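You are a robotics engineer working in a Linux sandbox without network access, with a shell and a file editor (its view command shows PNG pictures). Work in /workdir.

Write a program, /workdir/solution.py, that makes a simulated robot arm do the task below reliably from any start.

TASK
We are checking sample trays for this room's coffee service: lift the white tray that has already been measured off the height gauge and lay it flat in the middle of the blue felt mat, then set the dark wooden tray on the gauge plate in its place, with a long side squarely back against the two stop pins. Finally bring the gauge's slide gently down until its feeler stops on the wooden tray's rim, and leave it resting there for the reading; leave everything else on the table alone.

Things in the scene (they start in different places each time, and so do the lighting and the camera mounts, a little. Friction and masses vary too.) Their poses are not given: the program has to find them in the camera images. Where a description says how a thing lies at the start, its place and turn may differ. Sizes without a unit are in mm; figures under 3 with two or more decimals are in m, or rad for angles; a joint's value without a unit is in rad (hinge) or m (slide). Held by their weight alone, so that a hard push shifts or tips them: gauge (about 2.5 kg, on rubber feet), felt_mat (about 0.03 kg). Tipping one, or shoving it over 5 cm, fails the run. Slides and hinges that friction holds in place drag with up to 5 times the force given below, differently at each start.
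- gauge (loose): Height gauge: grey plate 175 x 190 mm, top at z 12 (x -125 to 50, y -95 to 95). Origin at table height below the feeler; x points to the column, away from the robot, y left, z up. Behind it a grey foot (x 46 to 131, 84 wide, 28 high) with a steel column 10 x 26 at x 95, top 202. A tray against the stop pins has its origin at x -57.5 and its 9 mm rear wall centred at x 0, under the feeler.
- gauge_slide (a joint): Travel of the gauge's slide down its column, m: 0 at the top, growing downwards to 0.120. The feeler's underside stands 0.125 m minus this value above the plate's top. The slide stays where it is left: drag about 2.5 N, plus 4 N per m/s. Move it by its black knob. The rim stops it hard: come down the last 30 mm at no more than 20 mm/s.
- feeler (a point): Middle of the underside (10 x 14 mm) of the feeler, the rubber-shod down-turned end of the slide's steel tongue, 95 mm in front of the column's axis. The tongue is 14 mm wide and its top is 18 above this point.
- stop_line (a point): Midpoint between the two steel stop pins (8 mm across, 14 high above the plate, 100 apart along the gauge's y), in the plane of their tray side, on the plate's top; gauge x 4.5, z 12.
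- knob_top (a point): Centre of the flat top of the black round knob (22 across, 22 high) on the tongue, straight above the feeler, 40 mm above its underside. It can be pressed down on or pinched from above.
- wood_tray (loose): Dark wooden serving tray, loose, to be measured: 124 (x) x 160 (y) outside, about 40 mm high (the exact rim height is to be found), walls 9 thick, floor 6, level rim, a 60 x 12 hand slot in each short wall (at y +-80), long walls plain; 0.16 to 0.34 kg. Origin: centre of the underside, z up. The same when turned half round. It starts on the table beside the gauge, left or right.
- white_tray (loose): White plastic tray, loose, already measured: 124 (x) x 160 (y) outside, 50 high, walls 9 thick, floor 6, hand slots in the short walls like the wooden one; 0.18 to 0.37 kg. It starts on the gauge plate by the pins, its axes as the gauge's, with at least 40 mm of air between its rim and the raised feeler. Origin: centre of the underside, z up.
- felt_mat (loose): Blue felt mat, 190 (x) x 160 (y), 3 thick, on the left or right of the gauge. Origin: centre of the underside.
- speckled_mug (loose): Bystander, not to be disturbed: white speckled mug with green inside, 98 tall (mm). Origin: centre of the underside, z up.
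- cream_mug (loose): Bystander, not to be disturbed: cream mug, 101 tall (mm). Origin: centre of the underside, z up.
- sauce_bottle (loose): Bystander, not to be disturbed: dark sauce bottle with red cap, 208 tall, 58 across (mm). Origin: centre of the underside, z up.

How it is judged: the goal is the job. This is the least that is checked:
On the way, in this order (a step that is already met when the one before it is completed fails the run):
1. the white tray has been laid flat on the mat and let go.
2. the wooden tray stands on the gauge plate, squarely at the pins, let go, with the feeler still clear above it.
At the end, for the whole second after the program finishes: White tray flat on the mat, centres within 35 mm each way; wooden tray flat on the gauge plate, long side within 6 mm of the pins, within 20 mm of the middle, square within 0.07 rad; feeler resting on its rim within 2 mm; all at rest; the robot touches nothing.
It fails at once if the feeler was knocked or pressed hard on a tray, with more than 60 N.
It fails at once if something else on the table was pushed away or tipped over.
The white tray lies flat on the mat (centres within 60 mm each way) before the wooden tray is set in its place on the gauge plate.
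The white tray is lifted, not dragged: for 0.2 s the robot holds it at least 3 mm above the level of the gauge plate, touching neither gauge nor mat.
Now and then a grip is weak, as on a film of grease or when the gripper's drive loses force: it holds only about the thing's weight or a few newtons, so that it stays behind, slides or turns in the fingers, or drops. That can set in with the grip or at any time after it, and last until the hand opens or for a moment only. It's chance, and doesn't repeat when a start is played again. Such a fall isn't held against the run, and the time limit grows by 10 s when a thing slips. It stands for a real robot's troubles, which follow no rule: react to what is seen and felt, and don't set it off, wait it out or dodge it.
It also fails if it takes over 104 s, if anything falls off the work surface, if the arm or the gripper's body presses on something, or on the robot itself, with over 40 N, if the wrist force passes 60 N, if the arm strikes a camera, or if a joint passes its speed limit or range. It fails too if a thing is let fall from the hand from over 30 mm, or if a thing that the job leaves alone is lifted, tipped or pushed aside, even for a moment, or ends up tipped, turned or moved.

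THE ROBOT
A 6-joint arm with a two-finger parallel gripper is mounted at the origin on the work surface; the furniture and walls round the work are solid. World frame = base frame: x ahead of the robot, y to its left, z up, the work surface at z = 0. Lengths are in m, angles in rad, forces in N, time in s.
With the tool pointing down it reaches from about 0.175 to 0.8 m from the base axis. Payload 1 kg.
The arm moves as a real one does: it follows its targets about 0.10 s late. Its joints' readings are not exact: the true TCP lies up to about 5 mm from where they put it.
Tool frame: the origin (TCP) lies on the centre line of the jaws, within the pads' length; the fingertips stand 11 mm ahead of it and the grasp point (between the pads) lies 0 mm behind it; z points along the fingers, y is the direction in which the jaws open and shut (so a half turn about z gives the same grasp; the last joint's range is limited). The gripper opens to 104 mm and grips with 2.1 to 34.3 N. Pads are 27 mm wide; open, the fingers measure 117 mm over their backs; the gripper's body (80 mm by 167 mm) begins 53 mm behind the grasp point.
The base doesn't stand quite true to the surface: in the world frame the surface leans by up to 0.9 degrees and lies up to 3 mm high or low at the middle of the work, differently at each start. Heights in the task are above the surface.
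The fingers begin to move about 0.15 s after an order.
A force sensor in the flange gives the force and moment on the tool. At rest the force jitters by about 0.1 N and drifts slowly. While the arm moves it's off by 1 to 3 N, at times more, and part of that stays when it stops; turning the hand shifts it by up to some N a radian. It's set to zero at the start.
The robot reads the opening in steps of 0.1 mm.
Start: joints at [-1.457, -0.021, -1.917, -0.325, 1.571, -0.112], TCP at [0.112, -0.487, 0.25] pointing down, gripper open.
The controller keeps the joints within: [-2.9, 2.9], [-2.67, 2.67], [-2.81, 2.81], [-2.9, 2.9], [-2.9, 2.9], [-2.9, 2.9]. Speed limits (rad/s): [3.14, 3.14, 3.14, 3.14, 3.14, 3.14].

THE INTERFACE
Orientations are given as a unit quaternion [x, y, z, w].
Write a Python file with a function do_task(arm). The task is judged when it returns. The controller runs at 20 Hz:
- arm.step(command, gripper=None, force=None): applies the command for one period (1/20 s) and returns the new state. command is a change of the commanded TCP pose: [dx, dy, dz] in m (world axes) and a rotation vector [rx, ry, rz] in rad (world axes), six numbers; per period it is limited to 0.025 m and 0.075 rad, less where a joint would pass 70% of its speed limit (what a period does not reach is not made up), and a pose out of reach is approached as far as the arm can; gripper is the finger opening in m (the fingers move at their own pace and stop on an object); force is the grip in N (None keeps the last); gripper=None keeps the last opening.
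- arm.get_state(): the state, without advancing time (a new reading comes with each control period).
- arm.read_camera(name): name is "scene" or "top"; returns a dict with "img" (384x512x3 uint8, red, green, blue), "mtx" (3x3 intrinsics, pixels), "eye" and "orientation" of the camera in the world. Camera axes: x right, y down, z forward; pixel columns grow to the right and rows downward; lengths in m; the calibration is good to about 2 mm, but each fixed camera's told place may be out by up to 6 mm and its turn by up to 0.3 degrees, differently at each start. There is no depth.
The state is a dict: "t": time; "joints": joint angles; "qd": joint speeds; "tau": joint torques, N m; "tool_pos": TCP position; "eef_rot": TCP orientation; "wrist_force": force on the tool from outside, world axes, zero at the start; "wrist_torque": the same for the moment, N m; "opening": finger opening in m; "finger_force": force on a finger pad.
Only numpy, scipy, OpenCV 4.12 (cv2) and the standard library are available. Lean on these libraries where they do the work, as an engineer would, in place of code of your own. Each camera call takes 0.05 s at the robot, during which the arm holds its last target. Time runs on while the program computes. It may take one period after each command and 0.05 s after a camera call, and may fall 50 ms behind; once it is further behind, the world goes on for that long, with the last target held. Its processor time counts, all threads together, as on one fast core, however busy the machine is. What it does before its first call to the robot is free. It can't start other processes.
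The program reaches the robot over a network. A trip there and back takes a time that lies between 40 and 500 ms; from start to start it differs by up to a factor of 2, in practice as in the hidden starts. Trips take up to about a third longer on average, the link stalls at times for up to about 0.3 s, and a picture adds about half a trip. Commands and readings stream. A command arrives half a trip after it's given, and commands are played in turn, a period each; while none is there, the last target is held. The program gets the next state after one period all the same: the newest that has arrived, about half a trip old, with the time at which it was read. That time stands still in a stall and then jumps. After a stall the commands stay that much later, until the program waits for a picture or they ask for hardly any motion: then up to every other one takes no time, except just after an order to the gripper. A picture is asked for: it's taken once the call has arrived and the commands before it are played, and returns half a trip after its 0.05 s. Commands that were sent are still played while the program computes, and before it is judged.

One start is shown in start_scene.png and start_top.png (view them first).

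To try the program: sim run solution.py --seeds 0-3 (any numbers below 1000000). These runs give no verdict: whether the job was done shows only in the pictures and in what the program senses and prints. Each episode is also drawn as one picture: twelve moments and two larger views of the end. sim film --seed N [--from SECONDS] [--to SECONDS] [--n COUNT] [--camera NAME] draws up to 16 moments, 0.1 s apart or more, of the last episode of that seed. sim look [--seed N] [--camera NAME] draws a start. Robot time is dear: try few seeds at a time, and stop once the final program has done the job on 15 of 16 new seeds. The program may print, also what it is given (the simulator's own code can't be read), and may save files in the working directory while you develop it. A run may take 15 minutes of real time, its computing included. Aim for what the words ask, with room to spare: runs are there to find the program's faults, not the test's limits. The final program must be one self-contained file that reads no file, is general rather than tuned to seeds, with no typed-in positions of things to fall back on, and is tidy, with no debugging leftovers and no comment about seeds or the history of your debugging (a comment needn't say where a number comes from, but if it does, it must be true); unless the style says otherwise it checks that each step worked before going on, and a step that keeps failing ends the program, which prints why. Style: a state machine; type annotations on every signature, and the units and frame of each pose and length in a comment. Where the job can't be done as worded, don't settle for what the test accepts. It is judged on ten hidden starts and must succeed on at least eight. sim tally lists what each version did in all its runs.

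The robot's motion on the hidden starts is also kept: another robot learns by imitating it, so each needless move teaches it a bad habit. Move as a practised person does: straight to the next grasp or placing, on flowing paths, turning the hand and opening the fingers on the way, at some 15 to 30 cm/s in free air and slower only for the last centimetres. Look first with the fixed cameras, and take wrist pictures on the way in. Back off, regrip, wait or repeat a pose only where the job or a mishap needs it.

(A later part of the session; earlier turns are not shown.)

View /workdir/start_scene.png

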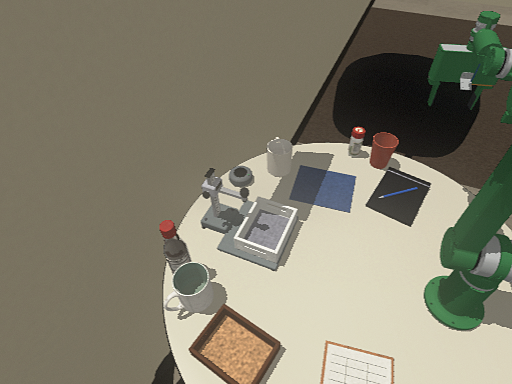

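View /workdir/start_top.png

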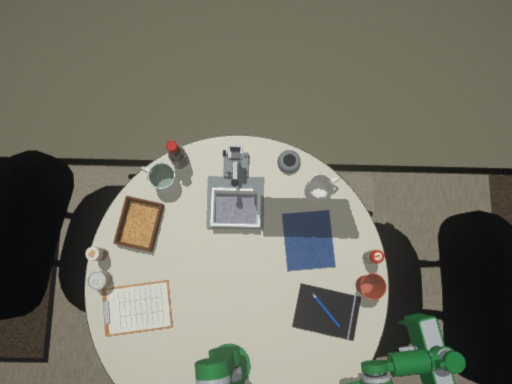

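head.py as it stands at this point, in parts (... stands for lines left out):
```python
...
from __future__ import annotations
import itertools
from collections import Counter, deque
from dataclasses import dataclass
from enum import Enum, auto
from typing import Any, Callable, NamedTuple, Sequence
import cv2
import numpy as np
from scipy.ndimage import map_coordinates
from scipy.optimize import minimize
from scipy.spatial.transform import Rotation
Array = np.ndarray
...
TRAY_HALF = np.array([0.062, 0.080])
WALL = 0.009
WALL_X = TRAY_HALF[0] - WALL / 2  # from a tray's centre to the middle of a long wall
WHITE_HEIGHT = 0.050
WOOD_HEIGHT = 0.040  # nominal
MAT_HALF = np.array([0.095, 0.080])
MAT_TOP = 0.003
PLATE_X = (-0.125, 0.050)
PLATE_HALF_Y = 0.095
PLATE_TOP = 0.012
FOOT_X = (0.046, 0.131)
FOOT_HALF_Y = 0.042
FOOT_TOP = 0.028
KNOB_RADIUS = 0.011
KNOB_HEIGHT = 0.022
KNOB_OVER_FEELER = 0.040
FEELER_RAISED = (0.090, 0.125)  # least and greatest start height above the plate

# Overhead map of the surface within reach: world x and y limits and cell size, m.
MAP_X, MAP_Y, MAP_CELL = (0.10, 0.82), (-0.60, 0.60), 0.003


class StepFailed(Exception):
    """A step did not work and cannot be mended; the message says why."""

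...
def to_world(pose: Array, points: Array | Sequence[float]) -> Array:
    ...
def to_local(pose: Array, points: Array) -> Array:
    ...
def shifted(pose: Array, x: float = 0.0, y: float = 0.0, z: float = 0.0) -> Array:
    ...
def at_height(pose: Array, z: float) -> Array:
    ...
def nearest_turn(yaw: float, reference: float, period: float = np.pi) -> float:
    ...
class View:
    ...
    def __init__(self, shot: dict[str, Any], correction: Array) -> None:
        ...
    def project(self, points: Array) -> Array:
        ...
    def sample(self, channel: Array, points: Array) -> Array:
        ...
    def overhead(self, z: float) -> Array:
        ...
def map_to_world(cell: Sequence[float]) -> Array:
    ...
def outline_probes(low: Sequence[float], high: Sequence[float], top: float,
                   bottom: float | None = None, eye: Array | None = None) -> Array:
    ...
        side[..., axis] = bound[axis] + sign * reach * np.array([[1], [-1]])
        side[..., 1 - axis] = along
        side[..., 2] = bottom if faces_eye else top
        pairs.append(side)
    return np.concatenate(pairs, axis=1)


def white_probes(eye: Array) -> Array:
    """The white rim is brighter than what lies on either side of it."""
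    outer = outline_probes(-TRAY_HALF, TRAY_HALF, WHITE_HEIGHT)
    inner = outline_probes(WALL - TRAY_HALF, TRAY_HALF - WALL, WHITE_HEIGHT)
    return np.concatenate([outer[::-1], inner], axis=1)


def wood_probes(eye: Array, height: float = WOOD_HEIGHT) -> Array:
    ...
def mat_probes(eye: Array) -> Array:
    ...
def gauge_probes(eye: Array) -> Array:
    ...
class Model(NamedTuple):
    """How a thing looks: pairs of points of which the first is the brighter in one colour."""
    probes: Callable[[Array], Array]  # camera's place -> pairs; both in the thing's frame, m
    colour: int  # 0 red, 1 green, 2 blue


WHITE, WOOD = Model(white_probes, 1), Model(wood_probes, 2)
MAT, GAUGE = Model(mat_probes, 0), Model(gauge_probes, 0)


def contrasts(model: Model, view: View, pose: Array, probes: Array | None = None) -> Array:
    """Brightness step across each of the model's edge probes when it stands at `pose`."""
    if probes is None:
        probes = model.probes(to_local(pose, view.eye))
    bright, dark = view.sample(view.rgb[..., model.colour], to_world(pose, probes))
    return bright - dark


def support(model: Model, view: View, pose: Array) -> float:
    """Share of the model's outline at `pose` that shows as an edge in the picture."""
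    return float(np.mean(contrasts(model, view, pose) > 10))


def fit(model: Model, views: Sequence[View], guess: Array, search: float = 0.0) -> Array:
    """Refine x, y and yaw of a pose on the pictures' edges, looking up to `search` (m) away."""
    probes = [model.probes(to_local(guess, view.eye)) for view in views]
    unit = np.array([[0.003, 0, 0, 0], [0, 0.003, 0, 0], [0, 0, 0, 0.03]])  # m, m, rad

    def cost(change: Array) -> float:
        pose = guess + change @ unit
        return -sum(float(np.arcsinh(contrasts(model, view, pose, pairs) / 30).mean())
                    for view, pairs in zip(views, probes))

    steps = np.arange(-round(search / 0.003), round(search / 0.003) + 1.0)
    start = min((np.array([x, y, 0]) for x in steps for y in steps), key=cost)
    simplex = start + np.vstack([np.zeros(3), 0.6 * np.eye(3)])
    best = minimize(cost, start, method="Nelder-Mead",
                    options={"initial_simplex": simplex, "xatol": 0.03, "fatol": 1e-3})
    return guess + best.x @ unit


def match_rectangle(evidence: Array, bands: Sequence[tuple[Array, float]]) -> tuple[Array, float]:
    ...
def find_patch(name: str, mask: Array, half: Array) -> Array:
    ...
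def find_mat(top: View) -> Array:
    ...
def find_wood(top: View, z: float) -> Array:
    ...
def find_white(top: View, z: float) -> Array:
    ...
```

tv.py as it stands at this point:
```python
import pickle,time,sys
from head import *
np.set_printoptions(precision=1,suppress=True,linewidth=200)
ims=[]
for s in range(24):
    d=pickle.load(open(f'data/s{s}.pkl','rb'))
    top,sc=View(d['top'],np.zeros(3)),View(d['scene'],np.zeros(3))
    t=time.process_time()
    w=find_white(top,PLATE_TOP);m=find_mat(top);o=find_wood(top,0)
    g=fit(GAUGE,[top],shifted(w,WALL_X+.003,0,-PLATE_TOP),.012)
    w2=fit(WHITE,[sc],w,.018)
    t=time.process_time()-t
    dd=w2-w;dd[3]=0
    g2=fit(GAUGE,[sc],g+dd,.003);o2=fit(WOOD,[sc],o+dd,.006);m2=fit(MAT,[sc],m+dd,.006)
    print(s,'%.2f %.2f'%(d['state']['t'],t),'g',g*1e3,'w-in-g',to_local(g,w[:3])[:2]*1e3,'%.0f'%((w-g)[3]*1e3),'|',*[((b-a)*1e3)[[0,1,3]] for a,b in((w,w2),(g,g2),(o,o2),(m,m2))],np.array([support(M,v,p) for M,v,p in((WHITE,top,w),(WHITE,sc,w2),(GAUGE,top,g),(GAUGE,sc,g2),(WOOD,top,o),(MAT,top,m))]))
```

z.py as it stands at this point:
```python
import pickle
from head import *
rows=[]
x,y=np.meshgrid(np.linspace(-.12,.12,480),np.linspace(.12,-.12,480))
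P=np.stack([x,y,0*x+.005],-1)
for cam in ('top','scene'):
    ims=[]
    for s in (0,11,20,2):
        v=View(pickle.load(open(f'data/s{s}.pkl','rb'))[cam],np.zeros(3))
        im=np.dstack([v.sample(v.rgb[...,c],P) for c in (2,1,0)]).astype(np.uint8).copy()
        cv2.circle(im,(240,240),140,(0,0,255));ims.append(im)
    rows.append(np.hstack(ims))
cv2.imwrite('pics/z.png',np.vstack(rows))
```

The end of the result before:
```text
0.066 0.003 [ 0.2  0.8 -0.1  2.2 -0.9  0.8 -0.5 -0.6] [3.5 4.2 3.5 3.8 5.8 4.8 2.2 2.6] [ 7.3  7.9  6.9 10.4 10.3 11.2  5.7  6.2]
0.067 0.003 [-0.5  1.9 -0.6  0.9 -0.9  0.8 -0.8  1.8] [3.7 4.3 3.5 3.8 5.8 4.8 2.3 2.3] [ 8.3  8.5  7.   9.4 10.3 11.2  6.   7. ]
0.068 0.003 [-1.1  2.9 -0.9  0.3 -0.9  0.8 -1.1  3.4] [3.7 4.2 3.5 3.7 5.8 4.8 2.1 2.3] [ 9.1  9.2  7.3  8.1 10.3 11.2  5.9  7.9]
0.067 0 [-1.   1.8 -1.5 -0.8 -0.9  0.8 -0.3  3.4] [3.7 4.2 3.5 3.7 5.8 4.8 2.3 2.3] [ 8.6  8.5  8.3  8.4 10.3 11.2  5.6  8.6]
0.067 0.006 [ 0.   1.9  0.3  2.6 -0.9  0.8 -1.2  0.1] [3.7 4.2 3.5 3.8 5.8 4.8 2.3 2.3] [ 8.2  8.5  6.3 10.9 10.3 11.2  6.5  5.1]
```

```bash
cd /workdir; grep -c "def ring_probes" head.py; python - <<'E'
s=open('head.py').read()
if 'def ring_probes' not in s:
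  s=s.replace('''# Overhead map of''','''# Robot: lengths in m.
BASE_RADIUS, BASE_EDGE_Z = 0.0663, 0.003  # outline of its base flange, measured in pictures
#ROBOT

# Overhead map of''')
  s=s.replace('''def white_probes(''','''def ring_probes(radius: float, z: float) -> Array:
    """Point pairs (2, n, 3) just outside and just inside a level circle round the origin; m."""
    angles = np.linspace(0, 2 * np.pi, 72, endpoint=False)
    spokes = np.column_stack([np.cos(angles), np.sin(angles), np.zeros_like(angles)])
    return np.stack([(radius + reach) * spokes + [0, 0, z] for reach in (0.002, -0.002)])


def base_probes(eye: Array) -> Array:
    """The robot's green base flange is darker than the table."""
    return ring_probes(BASE_RADIUS, BASE_EDGE_Z)


def knob_probes(eye: Array) -> Array:
    """The knob, whose origin is the centre of its top, is darker than all behind it."""
    probes = ring_probes(KNOB_RADIUS, 0.0)
    probes[:, probes[0] @ eye > 0, 2] = -KNOB_HEAD
    return probes


def white_probes(''')
  s=s.replace("KNOB_HEIGHT = 0.022","KNOB_HEAD = 0.014  # height of its full-width part, as it shows in pictures")
  s=s.replace('''Model(gauge_probes, 0)
''','''Model(gauge_probes, 0)
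BASE, KNOB = Model(base_probes, 0), Model(knob_probes, 1)
''')
  s+='''
def find_knob(views: Sequence[View], gauge: Array) -> Array:
    """Pose of the raised knob's top, above a gauge whose sideways place is known to 12 mm."""
    low, high = np.add(FEELER_RAISED, PLATE_TOP + KNOB_OVER_FEELER)
    probes = [knob_probes(to_local(gauge, view.eye)) for view in views]
    candidates = (shifted(gauge, 0, y, z) for y in np.arange(-0.012, 0.0121, 0.0015)
                  for z in np.arange(low - 0.008, high + 0.008, 0.0015))
    return max(candidates, key=lambda pose: edge_score(KNOB, views, pose, probes))


def measure_rim(views: Sequence[View], wood: Array) -> float:
    """Height (m) of the wooden tray, from its outline in the pictures."""
    def score(height: float) -> float:
        model = Model(lambda eye: wood_probes(eye, height), WOOD.colour)
        probes = [model.probes(to_local(wood, view.eye)) for view in views]
        return edge_score(model, views, fit(model, views, wood), probes)

    return float(max(WOOD_HEIGHT + np.arange(-0.008, 0.0081, 0.001), key=score))


def find_bystanders(top: View) -> Array:
    """Mugs, cups and jars, by their round tops: rows of world x, y and radius, m."""
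    zoom = 2
    grey = cv2.resize(top.overhead(BYSTANDER_HEIGHT)[..., 2], None, fx=zoom, fy=zoom,
                      interpolation=cv2.INTER_CUBIC).clip(0, 255).astype(np.uint8)
    circles = cv2.HoughCircles(grey, cv2.HOUGH_GRADIENT_ALT, 1, 4, param1=60, param2=0.6,
                               minRadius=round(0.014 * zoom / MAP_CELL),
                               maxRadius=round(0.055 * zoom / MAP_CELL))
    if circles is None:
        return np.empty((0, 3))
    return np.column_stack([map_to_world(circles[0, :, :2] / zoom), circles[0, :, 2] * MAP_CELL / zoom])

'''
  s=s.replace('''def fit(model''','''def edge_score(model: Model, views: Sequence[View], pose: Array, probes: Sequence[Array]) -> float:
    """How well the model at `pose` lies on the edges of the views, given its probes for each."""
    return sum(float(np.arcsinh(contrasts(model, view, pose, pairs) / 30).mean())
               for view, pairs in zip(views, probes))


def fit(model''')
  s=s.replace('''        pose = guess + change @ unit
        return -sum(float(np.arcsinh(contrasts(model, view, pose, pairs) / 30).mean())
                    for view, pairs in zip(views, probes))
''','''        return -edge_score(model, views, guess + change @ unit, probes)
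''')
  s=s.replace("\n\n# Robot:","\nBYSTANDER_HEIGHT = 0.10\n\n# Robot:")
  open('head.py','w').write(s)
E
cat > tv.py <<'E'
import pickle,time,sys,head
from head import *
np.set_printoptions(precision=1,suppress=True,linewidth=200)
ims=[];ks=[]
for s in range(24):
    d=pickle.load(open(f'data/s{s}.pkl','rb'))
    t=time.process_time()
    V=top,sc=View(d['top'],np.zeros(3)),View(d['scene'],np.zeros(3))
    for v in V: v.eye=v.eye-fit(BASE,[v],np.zeros(4),.015)[:3]
    w=find_white(top,PLATE_TOP);w2=fit(WHITE,[sc],w,.009);wm=(w+w2)/2
    top.eye+=(wm-w)[:3];sc.eye+=(wm-w2)[:3];w=wm
    m=find_mat(top);o=find_wood(top,0)
    k=find_knob(V,shifted(w,WALL_X+.0018,0,-PLATE_TOP));g=fit(GAUGE,V,at_height(k,0))
    b=find_bystanders(top)
    t=time.process_time()-t
    print(s,'%.2f'%t,'k',to_local(g,k[:3])*1e3,'w',to_local(g,w[:3])[:2]*1e3,'%.0f'%((w-g)[3]*1e3),'rim',measure_rim([sc],fit(WOOD,[sc],o,.006)).__round__(4),'wood',o*1e3,np.array([support(M,v,p) for M,p in((KNOB,k),(GAUGE,g)) for v in V]))
    im=cv2.resize(top.overhead(.1)[...,::-1].astype(np.uint8),None,fx=1,fy=1)
    for x,y,r in b: cv2.circle(im,(round((x-MAP_X[0])/.003),round((y-MAP_Y[0])/.003)),round(r/.003),(255,0,255))
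    ims.append(im)
    u=sc.project(k[:3]).astype(int)-12
    im=cv2.resize(sc.rgb[u[1]:u[1]+30,u[0]:u[0]+24,::-1].astype(np.uint8),None,fx=10,fy=10,interpolation=cv2.INTER_CUBIC)
    for p in sc.project(to_world(k,knob_probes(to_local(k,sc.eye)).mean(0)))[::3]: cv2.circle(im,tuple(((p-u+.5)*10).astype(int)),1,(0,0,255))
    ims[-1]=np.vstack([ims[-1],im[30:250]])
cv2.imwrite('pics/z.png',np.vstack([np.hstack(ims[i*8:i*8+8]) for i in range(3)]))
E
python tv.py
```

View /workdir/pics/z.png

```text
0
0 0.28 k [  1.   -0.6 162.5] w [-58.4   6.7] 2 rim 0.037 wood [ 392.5 -219.6    0.  -529. ] [1.  1.  0.7 0.9]
1 0.27 k [  1.7  -1.1 164. ] w [-57.6  -2.1] -8 rim 0.036 wood [403.8 305.8   0.  842.4] [1.  1.  0.9 0.8]
2 0.27 k [ -0.4  -0.1 155. ] w [-59.7   5.3] -15 rim 0.033 wood [ 384.7 -282.4    0.  1304.5] [1.  1.  0.8 0.9]
3 0.29 k [ -1.6   0.7 156.5] w [-60.9  -0.2] -10 rim 0.037 wood [ 416.5 -287.5    0.  -868.9] [1.  1.  0.9 0.8]
4 0.28 k [  0.7   0.7 150.5] w [-58.6  -2. ] -5 rim 0.04 wood [405.  287.5   0.  624.5] [1.  1.  0.9 0.8]
5 0.25 k [ -0.9  -2.  162.5] w [-60.2  -2.8] -12 rim 0.036 wood [  396.5  -258.4     0.  -1427.8] [1.  1.  0.9 0.9]
6 0.27 k [  1.5   0.3 171.5] w [-57.8   1.8] -0 rim 0.035 wood [ 437.  -365.9    0.  -968.7] [1.  1.  0.9 0.8]
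7 0.26 k [ -0.6  -2.2 152. ] w [-60.    4.8] 8 rim 0.038 wood [ 409.5  176.8    0.  1303.9] [1.  1.  0.9 0.9]
8 0.27 k [  0.5   0.  158. ] w [-58.8  -1.6] 1 rim 0.038 wood [ 432.6 -233.7    0.  1530.5] [1.  1.  0.9 0.9]
9 0.27 k [  1.2  -0.2 155. ] w [-58.1   6.9] 7 rim 0.036 wood [ 436.9 -324.6    0.  -695.6] [1.  1.  0.9 0.8]
10 0.27 k [  0.4  -0.7 156.5] w [-58.8  -7. ] 5 rim 0.048 wood [383.2 287.    0.  442.5] [1.  1.  0.9 0.8]
11 0.28 k [ -0.3   1.6 161. ] w [-59.5   8.1] -7 rim 0.033 wood [415.7 276.9   0.  946.3] [1.  1.  0.8 0.9]
12 0.26 k [ -1.1  -0.1 147.5] w [-60.5  -4.1] -8 rim 0.034 wood [  387.7   278.4     0.  -1166.3] [1.  1.  0.9 0.9]
13 0.25 k [ -0.3  -1.1 174.5] w [-59.5   5.5] -10 rim 0.038 wood [ 424.3  290.1    0.  1140.2] [1.  1.  0.8 0.8]
14 0.29 k [ -1.5   0.7 150.5] w [-60.7  -7.2] 8 rim 0.041 wood [ 434.  -313.5    0.   327.7] [1.  1.  0.9 0.8]
15 0.27 k [ -0.3  -2.4 168.5] w [-59.6  -6.5] -7 rim 0.034 wood [ 414.4  279.2    0.  -111.1] [1.  0.9 0.9 0.9]
16 0.28 k [  0.2   1.  171.5] w [-59.   -7.1] 10 rim 0.034 wood [382.  242.5   0.  242.3] [1.  1.  0.9 0.8]
17 0.29 k [ -0.9  -2.2 158. ] w [-60.2  -2.2] -0 rim 0.039 wood [ 451.6  255.     0.  -304.5] [1.  1.  0.9 0.8]
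18 0.28 k [ -0.6  -1.4 153.5] w [-59.9   1.7] -1 rim 0.033 wood [  379.6   301.8     0.  -1146.5] [1.  1.  0.9 0.8]
19 0.26 k [ -0.9  -2.1 162.5] w [-60.2   2.4] 1 rim 0.037 wood [  408.6   326.9     0.  -1178.7] [1.  1.  0.9 0.8]
20 0.29 k [ -1.5   2.3 177.5] w [-60.7  -7.3] 10 rim 0.039 wood [ 432.3 -349.4    0.  -905.9] [1.  1.  0.8 0.8]
21 0.28 k [  2.    0.9 173. ] w [-57.2   7.8] -16 rim 0.039 wood [ 367.9 -340.1    0.  1314.1] [1.  1.  0.7 0.9]
22 0.31 k [  0.6   2.  173. ] w [-58.8   9.3] 3 rim 0.033 wood [428.9 272.3   0.   21.6] [1.  1.  0.8 0.9]
23 0.31 k [ -0.4   0.6 156.5] w [-59.7   6.8] -2 rim 0.035 wood [  398.4   316.9     0.  -1561.3] [1.  1.  0.7 0.8]
```

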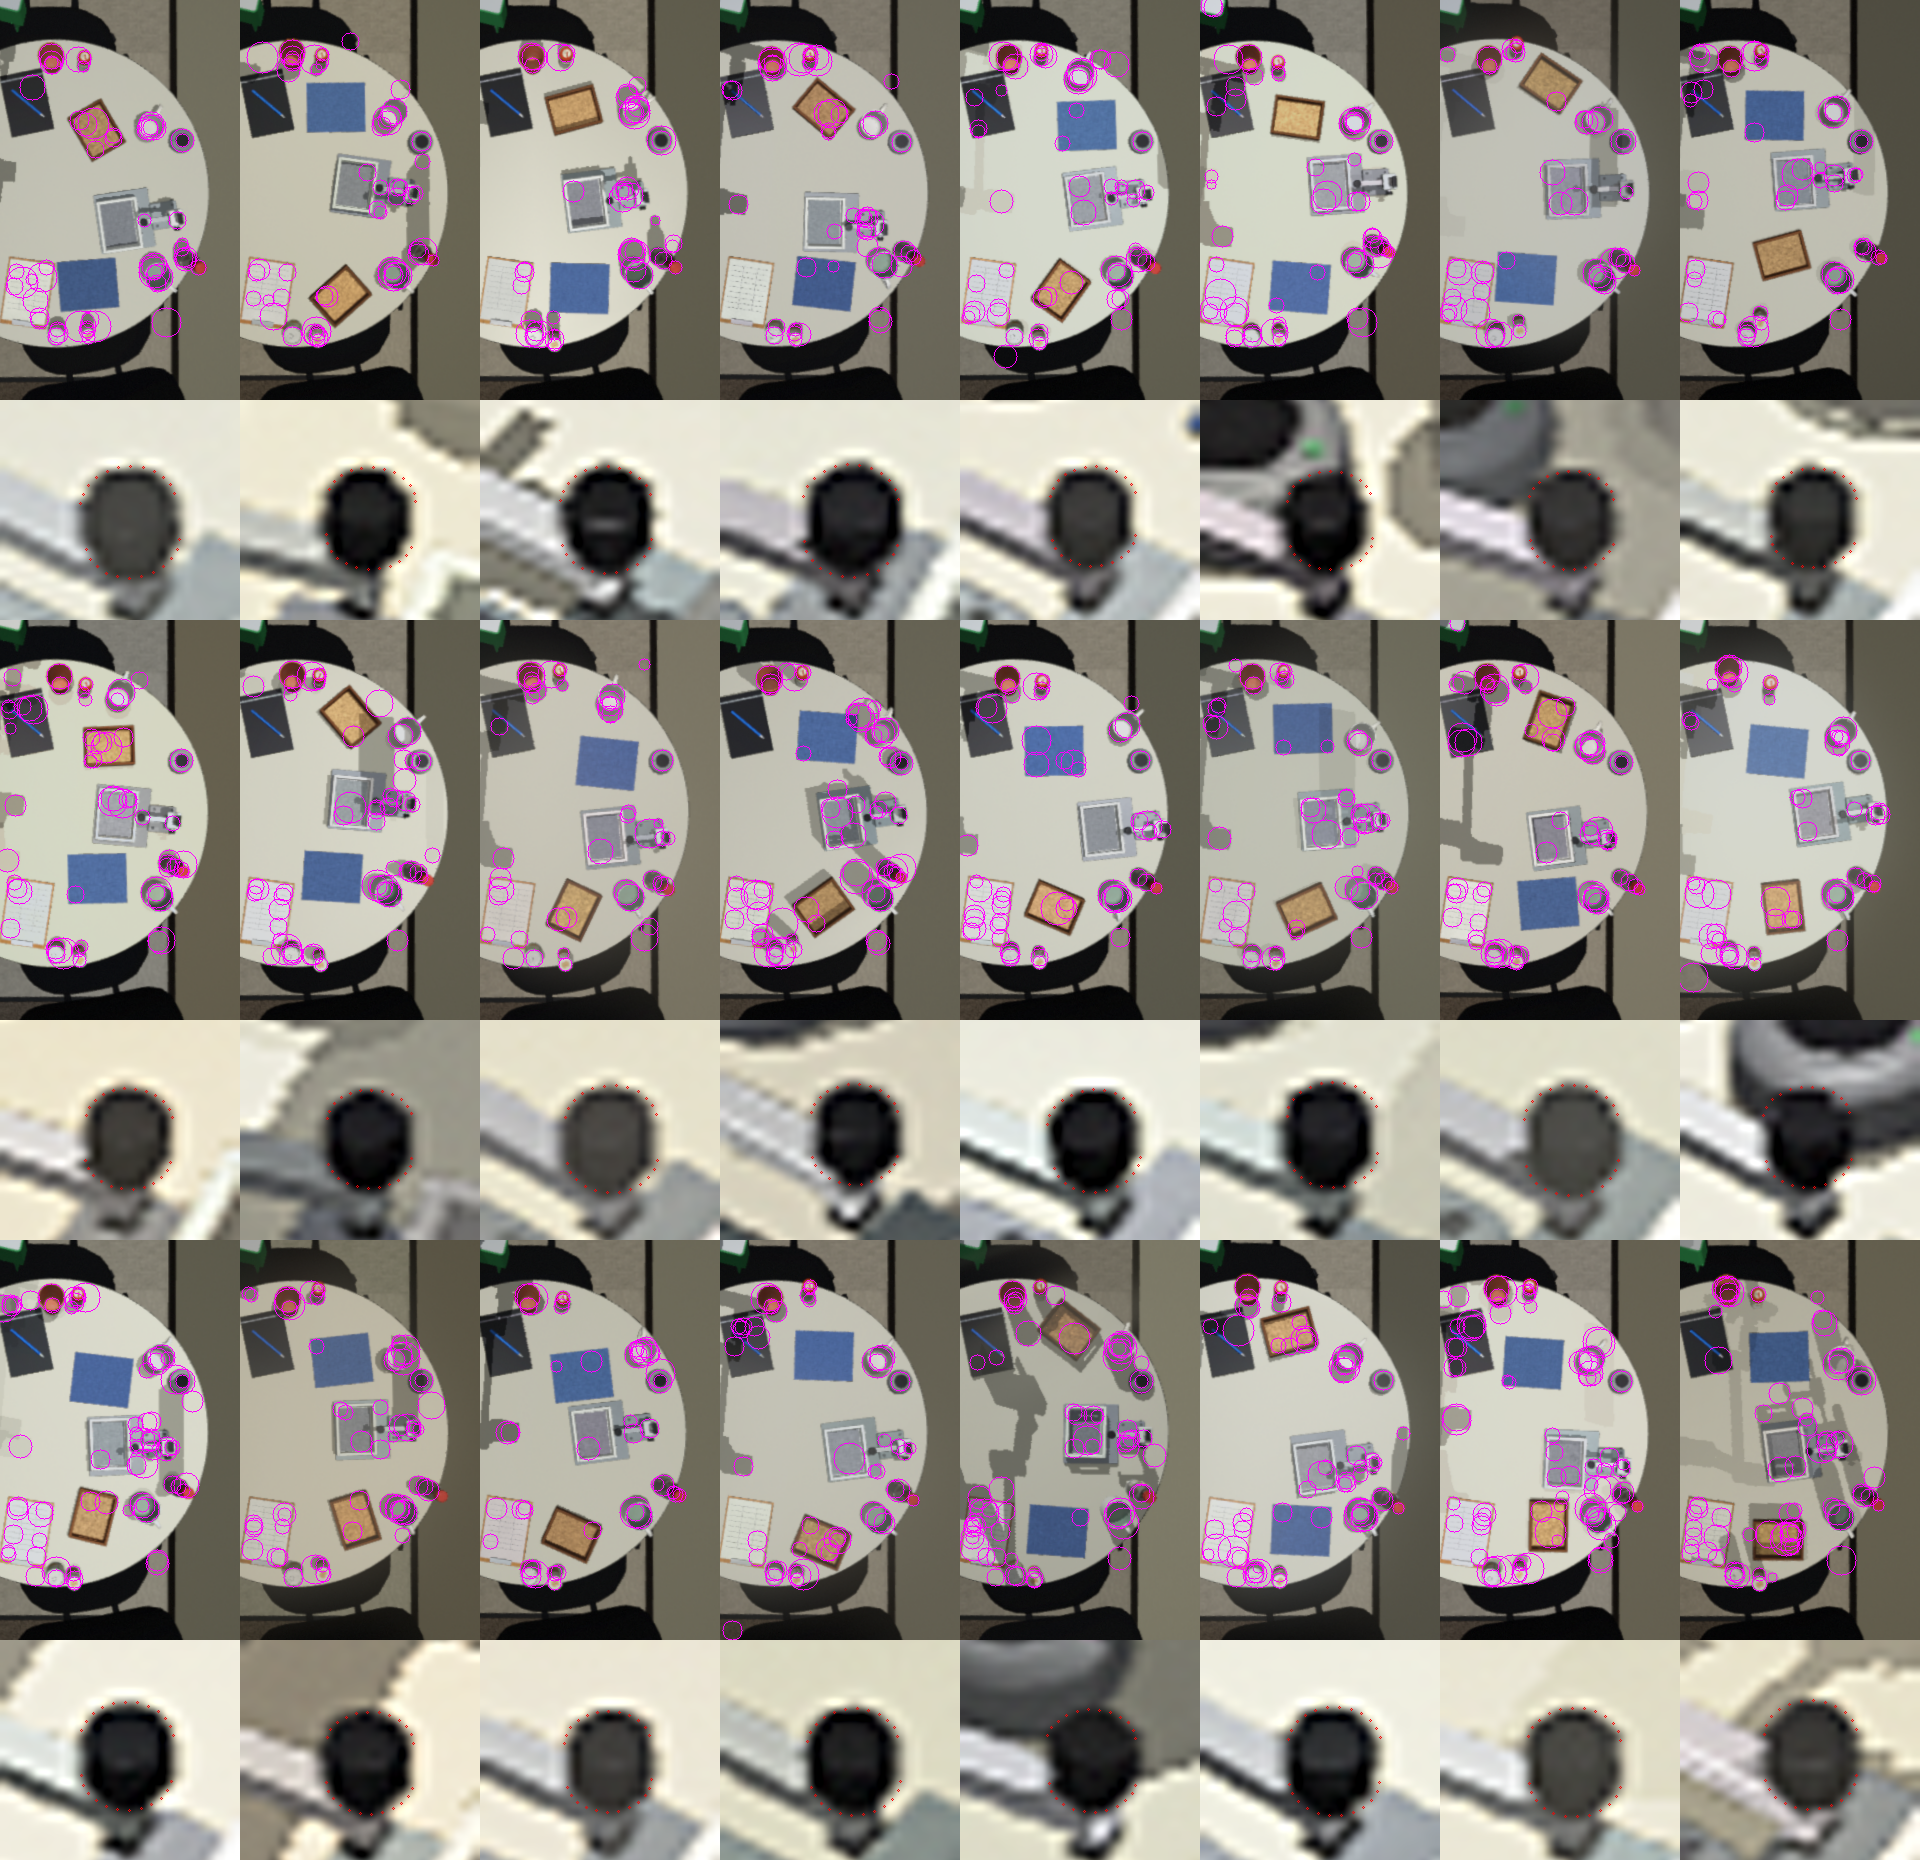

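```bash
cd /workdir; python - <<'E'
s=open('head.py').read()
i=s.index('def find_bystanders')
s=s[:i]+'''def find_bystanders(top: View) -> Array:
    """Mugs, cups and jars, by their round tops: rows of world x, y and radius, m."""
    zoom = 2
    cell = MAP_CELL / zoom
    grey = cv2.resize(top.overhead(BYSTANDER_HEIGHT)[..., 2], None, fx=zoom, fy=zoom,
                      interpolation=cv2.INTER_CUBIC).clip(0, 255).astype(np.uint8)
    circles = cv2.HoughCircles(grey, cv2.HOUGH_GRADIENT_ALT, 1, 4, param1=60, param2=0.6,
                               minRadius=round(0.014 / cell), maxRadius=round(0.055 / cell))
    gradient = cv2.Sobel(grey, cv2.CV_32F, 1, 0) + 1j * cv2.Sobel(grey, cv2.CV_32F, 0, 1)
    spokes = np.exp(1j * np.linspace(0, 2 * np.pi, 48, endpoint=False))
    found = []
    for column, row, radius in [] if circles is None else circles[0]:
        rings = column + 1j * row + np.outer(radius + np.array([-1, 0, 1]), spokes)
        slope = map_coordinates(gradient, [rings.imag, rings.real], order=1) / spokes
        is_radial = np.abs(slope.real) > np.maximum(15, 4 * np.abs(slope.imag))
        if is_radial.any(axis=0).mean() > 0.62:
            found.append([*map_to_world([column / zoom, row / zoom]), radius * cell])
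    return np.reshape(found, (-1, 3))

'''
s=s.replace('#ROBOT\n','''FINGERTIP = 0.011  # ahead of the TCP
BODY_HALF = np.array([0.0835, 0.040])  # the gripper's body, along and across the jaws' axis
WRIST_LIMIT = 2.75  # rad, the last joint's range less a margin
PERIOD = 0.05  # s

# Handling: lengths in m, speeds in m/s, forces in N.
JAWS_ROUND_WALL = 0.040
JAWS_ON_KNOB = 0.004
GRIP_FORCE = 34.0
HOVER_Z = 0.100  # TCP height at which the fingers pass over trays and the body over mugs
CARRY_Z = 0.033  # height of a carried tray's underside: over the pins, its rim under the feeler
FREE_SPEED, CARRY_SPEED, NEAR_SPEED, TOUCH_SPEED = 0.28, 0.20, 0.08, 0.010
ACCELERATION = 0.7  # m/s^2
TURN_RADIUS = 0.17  # path length that one radian of turn counts for
MAX_TRIES = 4
''')
open('head.py','w').write(s)
E
cat > tail.py <<'E'

# ---------------------------------------------------------------- motion

class Leg(NamedTuple):
    """One straight piece of a path."""
    end: Array  # pose
    speed: float  # m/s
    rounding: float = 0.0  # m before `end` at which the path starts to bend into the next leg


def plan(start: Array, legs: Sequence[Leg]) -> Array:
    """Poses, one per control period, of a flowing move from rest at `start` to rest."""
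    scale = np.array([1, 1, 1, TURN_RADIUS])
    corners = np.array([start] + [leg.end for leg in legs]) * scale
    lengths = np.maximum(np.linalg.norm(np.diff(corners, axis=0), axis=1), 1e-9)
    headings = np.diff(corners, axis=0) / lengths[:, None]
    points, speeds = [corners[0]], [0.0]

    def extend(control: Array, end: Array, speed: float) -> None:
        """Add a quadratic Bezier piece to the path."""
        length = np.linalg.norm(end - points[-1])
        if length > 1e-5:
            u = np.linspace(0, 1, 3 + int(length / 0.001))[1:, None]
            points.extend((1 - u) ** 2 * points[-1] + 2 * u * (1 - u) * control + u ** 2 * end)
            speeds.extend([speed] * len(u))

    for i, leg in enumerate(legs):
        corner, is_last = corners[i + 1], i + 1 == len(legs)
        cut = 0.0 if is_last else min(leg.rounding, np.linalg.norm(corner - points[-1]),
                                      lengths[i + 1] / 2)
        bend = corner - cut * headings[i]
        extend((points[-1] + bend) / 2, bend, leg.speed)
        if not is_last:
            extend(corner, corner + cut * headings[i + 1], max(leg.speed, legs[i + 1].speed))
    if len(points) == 1:
        return np.array([legs[-1].end])

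    path, speed = np.array(points), np.array(speeds)
    steps = np.linalg.norm(np.diff(path, axis=0), axis=1)
    tangents = np.diff(path, axis=0) / steps[:, None]
    curvature = np.linalg.norm(np.diff(tangents, axis=0), axis=1) / steps[1:]
    speed[1:-1] = np.minimum(speed[1:-1], np.sqrt(ACCELERATION / (curvature + 1e-9)))
    speed[-1] = 0.0
    gain = 2 * ACCELERATION * np.append(0, np.cumsum(steps))  # most that speed^2 can have grown
    squared = np.minimum.accumulate(speed ** 2 - gain) + gain
    squared = np.minimum.accumulate((squared + gain)[::-1])[::-1] - gain
    speed = np.sqrt(squared.clip(0))
    times = np.append(0, np.cumsum(2 * steps / (speed[:-1] + speed[1:])))
    ticks = np.arange(PERIOD, times[-1] + PERIOD, PERIOD)
    return np.column_stack([np.interp(ticks, times, axis) for axis in path.T]) / scale


class Hand:
    """The arm as a downward-pointing hand. `pose` is the commanded pose, `state` the last reading."""

    def __init__(self, arm: Any) -> None:
        self.arm = arm
        self.state = arm.get_state()
        attitude = Rotation.from_quat(self.state["eef_rot"])
        jaws = attitude.apply([0, -1, 0])
        self.pose = np.append(self.state["tool_pos"], np.arctan2(jaws[1], jaws[0]))
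        self.lean = np.cross(attitude.apply([0, 0, 1]), [0, 0, -1])  # rad, still to be turned out
        self.forces: deque[Array] = deque([self.state["wrist_force"]], maxlen=5)
        self.stale_periods = 0

    @property
    def force(self) -> Array:
        """Outside force on the hand, world axes, N."""
        return self.forces[-1]

    def step(self, pose: Array, opening: float | None = None, grip: float | None = None) -> None:
        """Command `pose` for one period, with a new opening (m) and grip (N) if given."""
        change = pose - self.pose
        righting = 0.2 * self.lean
        state = self.arm.step([*change[:3], *(righting + [0, 0, change[3]])], opening, grip)
        self.stale_periods = self.stale_periods + 1 if state["t"] <= self.state["t"] else 0
        self.pose, self.lean, self.state = pose, self.lean - righting, state
        self.forces.append(np.asarray(state["wrist_force"]))

    def follow(self, path: Array, stop: Callable[[], bool] | None = None,
               opening: float | None = None) -> bool:
        """Run along a path of poses, setting the opening (m) on the way. True if `stop` ended it."""
        for pose in path:
            self.step(pose, opening)
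            opening = None
            if stop is not None and stop():
                return True
        return False

    def move(self, legs: Sequence[Leg], stop: Callable[[], bool] | None = None,
             opening: float | None = None) -> bool:
        """Plan a path from the present pose and follow it."""
        return self.follow(plan(self.pose, legs), stop, opening)

    def wait_for(self, done: Callable[[], bool], timeout: float) -> bool:
        """Hold still until `done`, for at most `timeout` s."""
        return done() or self.follow(np.tile(self.pose, (round(timeout / PERIOD), 1)), done)

    def feel(self, direction: Array, distance: float, speed: float, threshold: float) -> bool:
        """Creep along a world unit vector until the resistance rises by `threshold` N.

        Gives up after `distance` m. Waits while the readings are stalled.
        """
        start = self.pose
        free = np.median(self.forces, axis=0)
        while (free - self.force) @ direction < threshold:
            if (self.pose - start)[:3] @ direction > distance:
                return False
            advance = speed * PERIOD if self.stale_periods < 2 else 0.0
            self.step(self.pose + np.append(advance * direction, 0))
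        self.free = free
        return True

    def ease_off(self, direction: Array, load: float) -> None:
        """Back out of a contact made along `direction` until at most `load` N is left of it."""
        for _ in range(30):
            excess = (self.free - self.force) @ direction - load
            if excess < 0:
                return
            self.step(self.pose - np.append(np.clip(excess * 2e-5, 1e-4, 4e-4) * direction, 0))

    def wrist_angle(self, pose: Array) -> float:
        """About the angle (rad) that the last joint takes at a hand pose."""
        here = self.state["tool_pos"]
        swing = np.arctan2(pose[1], pose[0]) - np.arctan2(here[1], here[0])
        return float(self.state["joints"][5] + swing - (pose[3] - self.pose[3]))


# ---------------------------------------------------------------- the job

DOWN = np.array([0.0, 0.0, -1.0])


class State(Enum):
    SURVEY = auto()
    GRASP = auto()
    CARRY = auto()
    SET_DOWN = auto()
    PUSH_TO_PINS = auto()
    RELEASE = auto()
    RECOVER = auto()
    LOWER_FEELER = auto()
    DONE = auto()


@dataclass
class Tray:
    name: str
    model: Model
    find: Callable[[View, float], Array]
    grip_height: float  # m, of the TCP above the tray's underside
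    pose: Array  # where it was last seen
    goal: Array  # pose at which it belongs, with the wall to be held on its -x side
    tolerance: Array  # allowed x, y (m, goal's frame) and yaw (rad) from the goal


class Job:
    """The state machine: each state's method acts, checks the result and names the next state."""

    gauge: Array  # pose
    knob: Array  # pose of its top
    mat: Array  # pose
    obstacles: Array  # tall things: rows of world x, y and radius, m
    white: Tray
    wood: Tray
    tray: Tray  # the one being moved
    hold: Array  # the TCP in that tray's frame, m; the frame is taken with the hand's yaw
    goal: Array  # that tray's goal pose, in the same sense

    def __init__(self, arm: Any) -> None:
        self.arm = arm
        self.hand = Hand(arm)
        self.corrections = {"top": np.zeros(3), "scene": np.zeros(3)}  # world, m
        self.setbacks: Counter[str] = Counter()
        self.plate_z = PLATE_TOP  # m, world height of the plate as the arm feels it
        self.rim = WOOD_HEIGHT  # m, of the wooden tray

    def run(self) -> None:
        actions = {State.SURVEY: self.survey, State.GRASP: self.grasp, State.CARRY: self.carry,
                   State.SET_DOWN: self.set_down, State.PUSH_TO_PINS: self.push_to_pins,
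                   State.RELEASE: self.release, State.RECOVER: self.recover,
                   State.LOWER_FEELER: self.lower_feeler}
        state = State.SURVEY
        try:
            while state is not State.DONE:
                state = actions[state]()
        except StepFailed as reason:
            print(f"Stopped in {state.name}: {reason}.")

    def setback(self, subject: str, reason: str, remedy: State) -> State:
        """Report a failed step and go to its remedy, unless it has failed too often."""
        self.setbacks[subject] += 1
        if self.setbacks[subject] >= MAX_TRIES:
            raise StepFailed(f"{subject}: {reason}; giving up after {MAX_TRIES} tries")
        print(f"{self.hand.state['t']:.1f} s, {subject}: {reason}; trying again.")
        return remedy

    def look(self) -> list[View]:
        """Fresh top and scene views."""
        return [View(self.arm.read_camera(name), shift) for name, shift in self.corrections.items()]

    def holds_wall(self) -> bool:
        """Whether the jaws are shut firmly and flat on a tray's wall."""
        state = self.hand.state
        return abs(state["opening"] - WALL) < 0.002 and state["finger_force"] > GRIP_FORCE / 2

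    def surface_under(self, pose: Array) -> float:
        """Height (m) at which the centre of a tray at `pose` comes to rest."""
        signs = np.array([[0, 0], [-1, -1], [-1, 1], [1, -1], [1, 1]])
        points = to_world(pose, np.column_stack([signs * TRAY_HALF, np.zeros(5)]))
        x, y, _ = to_local(self.gauge, points).T
        on_plate = (x > PLATE_X[0]) & (x < PLATE_X[1]) & (np.abs(y) < PLATE_HALF_Y)
        if on_plate.any():
            return PLATE_TOP if on_plate[0] else 0.6 * PLATE_TOP
        return MAT_TOP if np.all(np.abs(to_local(self.mat, points[0])[:2]) < MAT_HALF) else 0.0

    def clearance(self, pose: Array) -> float:
        """Level distance (m) from the gripper's body at a hand pose to the nearest tall thing."""
        beyond = np.abs(to_local(pose, self.obstacles)[:, :2]) - BODY_HALF
        return float(np.min(np.linalg.norm(beyond.clip(0), axis=1) - self.obstacles[:, 2]))

    def choose_grasp(self) -> Array:
        """Hand pose on the long wall that leaves room for the hand and needs the least turning."""
        tray, hand = self.tray, self.hand
        options = []
        for half_turns, side in itertools.product((-1, 0, 1), (-1, 1)):
            yaw = nearest_turn(tray.pose[3], hand.pose[3]) + half_turns * np.pi
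            goal_yaw = nearest_turn(tray.goal[3] + (side > 0) * np.pi, yaw, 2 * np.pi)
            hold = np.array([side * WALL_X, 0, tray.grip_height])
            grasp = shifted(np.append(tray.pose[:3], yaw), *hold)
            goal = np.append(tray.goal[:3], goal_yaw)
            if max(abs(hand.wrist_angle(pose)) for pose in (grasp, shifted(goal, *hold))) < WRIST_LIMIT:
                turning = 0.5 * abs(yaw - hand.pose[3]) + abs(goal_yaw - yaw)
                crowding = max(0.0, 0.030 - self.clearance(grasp))
                options.append((turning + 120 * crowding, grasp, hold, goal))
        if not options:
            raise StepFailed(f"the wrist cannot turn to the {tray.name}")
        _, grasp, self.hold, self.goal = min(options, key=lambda option: option[0])
        return grasp

    def route_over(self, target: Array) -> list[Leg]:
        """Legs that take the empty hand to hover over a pose, passing in front of the knob."""
        start = self.hand.pose
        legs = [Leg(at_height(start, HOVER_Z), FREE_SPEED, 0.03)] if start[2] < HOVER_Z - 0.005 else []
        (x0, y0, _), (x1, y1, _) = to_local(self.gauge, np.array([start[:3], target[:3]]))
        lane = -0.15  # gauge x, m
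        if y0 * y1 < 0 and min(abs(y0), abs(y1)) > 0.05 and x0 + (x1 - x0) * y0 / (y0 - y1) > lane:
            yaw = start[3] + (target[3] - start[3]) * y0 / (y0 - y1)
            legs.append(Leg(np.append(to_world(self.gauge, [lane, 0, HOVER_Z]), yaw), FREE_SPEED, 0.08))
        return legs + [Leg(at_height(target, HOVER_Z + 0.01), FREE_SPEED, 0.03)]

    def survey(self) -> State:
        """Correct both cameras on the robot's own base, then find everything."""
        views = top, scene = self.look()
        told = [view.eye for view in views]
        for view in views:
            view.eye = view.eye - fit(BASE, [view], np.zeros(4), 0.015)[:3]
        try:
            from_top = find_white(top, PLATE_TOP)
            sightings = [from_top, fit(WHITE, [scene], from_top, 0.012)]
            white = np.mean(sightings, axis=0)
            for view, sighting in zip(views, sightings):
                view.eye = view.eye + (white - sighting)[:3]
            self.mat, wood = find_mat(top), find_wood(top, 0.0)
        except StepFailed as reason:
            return self.setback("survey", str(reason), State.SURVEY)

        white[3] = nearest_turn(white[3], np.arctan2(white[1], white[0]))
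        self.knob = find_knob(views, shifted(white, WALL_X + 0.002, 0, -PLATE_TOP))
        self.gauge = fit(GAUGE, views, at_height(self.knob, 0.0))
        if min(support(KNOB, top, self.knob), support(GAUGE, top, self.gauge)) < 0.45:
            return self.setback("survey", "no gauge is seen round the white tray", State.SURVEY)
        self.corrections = {name: view.eye - eye for name, view, eye in zip(self.corrections, views, told)}

        slide = to_world(self.gauge, [[0, 0, 0], [COLUMN_X / 2, 0, 0], [COLUMN_X, 0, 0]])
        slide[:, 2] = KNOB_RADIUS, KNOB_RADIUS, FOOT_HALF_Y
        self.obstacles = np.vstack([find_bystanders(top), slide])
        on_mat = np.array([*self.mat[:2], MAT_TOP, nearest_turn(self.mat[3], white[3], np.pi / 2)])
        at_pins = shifted(self.gauge, -WALL_X, 0, PLATE_TOP)
        self.white = Tray("white tray", WHITE, find_white, 0.034, white, on_mat,
                          np.array([0.015, 0.015, 0.2]))
        self.wood = Tray("wooden tray", WOOD, find_wood, 0.027, wood, at_pins,
                         np.array([0.004, 0.012, 0.04]))
        self.tray = self.white
        return State.GRASP

    def grasp(self) -> State:
        """Straddle a long wall of the tray and pinch it."""
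        hand = self.hand
        grasp = self.choose_grasp()
        legs = self.route_over(grasp) + [Leg(shifted(grasp, z=0.025), FREE_SPEED), Leg(grasp, NEAR_SPEED)]
        free = hand.force[2]
        if hand.move(legs, lambda: hand.force[2] - free > 12, JAWS_ROUND_WALL):
            return self.setback(self.tray.name, "the fingers met something", State.RECOVER)
        hand.step(hand.pose, 0.0, GRIP_FORCE)
        if not hand.wait_for(self.holds_wall, 1.6):
            return self.setback(self.tray.name, "no firm grip on its wall", State.RECOVER)
        return State.CARRY

    def carry(self) -> State:
        """Lift the tray and bring it low over its goal, turning it about its own centre."""
        hand = self.hand
        start = shifted(hand.pose, *-self.hold)
        back = np.append(to_world(self.gauge, [-1, 0, 0]) - self.gauge[:3], 0)  # unit, off the pins
        if self.tray is self.white:
            end = self.goal
            lifted = at_height(start, CARRY_Z) + 0.012 * back
            over = at_height(end, CARRY_Z)
        else:
            end = self.goal + 0.008 * back
            lifted = at_height(start, CARRY_Z)
            over = at_height(end, CARRY_Z) + 0.015 * back
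        legs = [Leg(lifted, NEAR_SPEED, 0.012), Leg(over, CARRY_SPEED, 0.015),
                Leg(shifted(end, z=0.010), NEAR_SPEED, 0.002), Leg(shifted(end, z=0.008), TOUCH_SPEED)]
        path = np.array([shifted(pose, *self.hold) for pose in plan(start, legs)])
        if hand.follow(path, lambda: not self.holds_wall()):
            return self.setback(self.tray.name, "it slipped", State.RECOVER)
        return State.SET_DOWN

    def set_down(self) -> State:
        """Lower the tray until the mat or the plate bears it."""
        hand = self.hand
        if not hand.feel(DOWN, 0.025, TOUCH_SPEED, 6.0):
            return self.setback(self.tray.name, "nothing bore it", State.RECOVER)
        if self.tray is self.white:
            hand.ease_off(DOWN, 6.0)
            return State.RELEASE
        self.plate_z = hand.state["tool_pos"][2] - self.hold[2]
        hand.ease_off(DOWN, 3.0)
        return State.PUSH_TO_PINS

    def push_to_pins(self) -> State:
        """Slide the wooden tray back until the pins stop it."""
        inward = to_world(self.gauge, [1, 0, 0]) - self.gauge[:3]
        if not self.hand.feel(inward, 0.020, 0.007, 4.0):
            return self.setback(self.tray.name, "the pins were not felt", State.RECOVER)
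        self.hand.ease_off(inward, 4.0)
        return State.RELEASE

    def release(self) -> State:
        """Let go, and see while the fingers open whether the tray lies where it belongs."""
        hand, tray = self.hand, self.tray
        hand.step(hand.pose, JAWS_ROUND_WALL)
        views = self.look()
        if not hand.wait_for(lambda: hand.state["opening"] > JAWS_ROUND_WALL - 0.01, 2.0):
            raise StepFailed("the fingers do not open")
        tray.pose = fit(tray.model, views, tray.goal, 0.009)
        if not self.is_placed(views):
            return self.setback(tray.name, "it is not seen in its place", State.RECOVER)
        return self.next_task(views)

    def is_placed(self, views: Sequence[View]) -> bool:
        """Whether the tray shows at its last fitted pose, and that pose is its goal."""
        tray = self.tray
        if tray is self.wood:
            self.gauge = fit(GAUGE, views, self.gauge)
            tray.goal = shifted(self.gauge, -WALL_X, 0, PLATE_TOP)
        error = np.append(to_local(tray.goal, tray.pose[:3])[:2],
                          nearest_turn(tray.pose[3] - tray.goal[3], 0.0))
        seen = max(support(tray.model, view, tray.pose) for view in views)
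        return seen > 0.5 and bool(np.all(np.abs(error) < tray.tolerance))

    def next_task(self, views: Sequence[View]) -> State:
        """What follows once the present tray is in its place."""
        if self.tray is self.white:
            self.tray = self.wood
            return State.GRASP
        self.rim = measure_rim(views, self.wood.pose)
        return State.LOWER_FEELER

    def recover(self) -> State:
        raise StepFailed("todo")

    def lower_feeler(self) -> State:
        """Press the knob down with the fingertips until the rim stops the feeler, and leave it."""
        hand = self.hand
        # Jaws across the gauge keep the hand's body, and the bracket on it, clear of the column.
        on_knob = np.append(self.knob[:3] + [0, 0, FINGERTIP], self.gauge[3] + np.pi / 2)
        above = shifted(on_knob, z=0.025)
        rim_z = self.plate_z + self.rim + KNOB_OVER_FEELER + FINGERTIP  # TCP with the feeler on the rim
        hand.move([Leg(at_height(hand.pose, 0.09), FREE_SPEED)])
        hand.move([Leg(at_height(hand.pose, above[2]), FREE_SPEED, 0.04), Leg(above, FREE_SPEED, 0.015),
                   Leg(shifted(on_knob, z=0.006), NEAR_SPEED), Leg(shifted(on_knob, z=-0.005), 0.02),
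                   Leg(at_height(on_knob, rim_z + 0.038), 0.04),
                   Leg(at_height(on_knob, rim_z + 0.008), 0.017)], None, JAWS_ON_KNOB)
        stopped = hand.feel(DOWN, 0.02, 0.005, 6.0)
        print(stopped, "rim", self.rim, "felt", hand.state["tool_pos"][2] - rim_z + self.rim)
        hand.move([Leg(shifted(hand.pose, z=0.05), CARRY_SPEED)])
        return State.DONE


def do_task(arm: Any) -> None:
    """Entry point."""
    Job(arm).run()
E
sed -i 's/^KNOB_RADIUS = /COLUMN_X = 0.095\nKNOB_RADIUS = /' head.py
cat > logw.py <<'E'

import pickle as _pk
np.set_printoptions(precision=1,suppress=True,linewidth=200)
class _Spy:
    def __init__(s,arm): s.a=arm;s.log=[];s.shots=[];s.tag='';s.job=None
    def get_state(s): return s.a.get_state()
    def read_camera(s,n):
        c=s.a.read_camera(n);s.shots.append((s.tag,n,c));return c
    def step(s,c,g=None,f=None):
        st=s.a.step(c,g,f);s.log.append((s.tag,np.array(c),s.job.hand.pose.copy(),dict(st)));return st
def do_task(arm):
    spy=_Spy(arm);job=spy.job=Job(spy);seq=[]
    def wrap(n):
        f=getattr(job,n)
        def g():
            spy.tag=n;seq.append('%s@%.1f'%(n,job.hand.state['t']));return f()
        setattr(job,n,g)
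    for st in State:
        if st.name!='DONE': wrap(st.name.lower())
    ip=job.is_placed
    def isp(v):
        g0=job.gauge;r=ip(v);t=job.tray
        print(' placed?',t.name,r,to_local(t.goal,t.pose[:3])*1e3,'yaw %.3f'%nearest_turn(t.pose[3]-t.goal[3],0),[round(support(t.model,x,t.pose),2) for x in v],'gauge moved',(job.gauge-g0)*1e3);return r
    job.is_placed=isp
    try:
        job.run();spy.tag='end';job.look()
    finally:
        print(' '.join(seq));tag="%.5f"%spy.shots[0][2]['eye'][0];print('TAG',tag)
        keep={k:v for k,v in vars(job).items() if isinstance(v,(np.ndarray,float)) or k=='corrections'}
        _pk.dump((spy.log,spy.shots,keep),open(f'/workdir/data/l_{tag}.pkl','wb'))
E
cat > go.sh <<'E'
cd /workdir; cat head.py tail.py > solution.py; cat solution.py logw.py $2 > dev.py
sim run dev.py --seeds $1 | tee out.txt | grep -v "TAG\|printed:"
awk '/^seed/{s=$2; sub(":","",s)} /TAG/{print "mv data/l_"$2".pkl data/L"s".pkl"}' out.txt | sh
E
cat > dump.py <<'E'
import pickle,sys,numpy as np
np.set_printoptions(precision=1,suppress=True,linewidth=200,floatmode='fixed',sign=' ')
log=pickle.load(open(f'data/L{sys.argv[1]}.pkl','rb'))[0]
a,b,k=float(sys.argv[2]),float(sys.argv[3]),int(sys.argv[4])
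for tag,c,p,s in log[::k]:
    if a<=s['t']<=b: print(tag[:7],'%.2f'%s['t'],s['tool_pos']*1e3,'lead',(p[:3]+c[:3]-s['tool_pos'])*1e3,'F',s['wrist_force'],'T',s['wrist_torque']*100,'%.1f %.1f j6 %.2f'%(s['opening']*1e3,s['finger_force'],s['joints'][5]))
E
sed -i 's/    ims\[-1\]=np.vstack.*//' tv.py; python tv.py >/dev/null; sh go.sh 0; python dump.py 0 0 100 3
```

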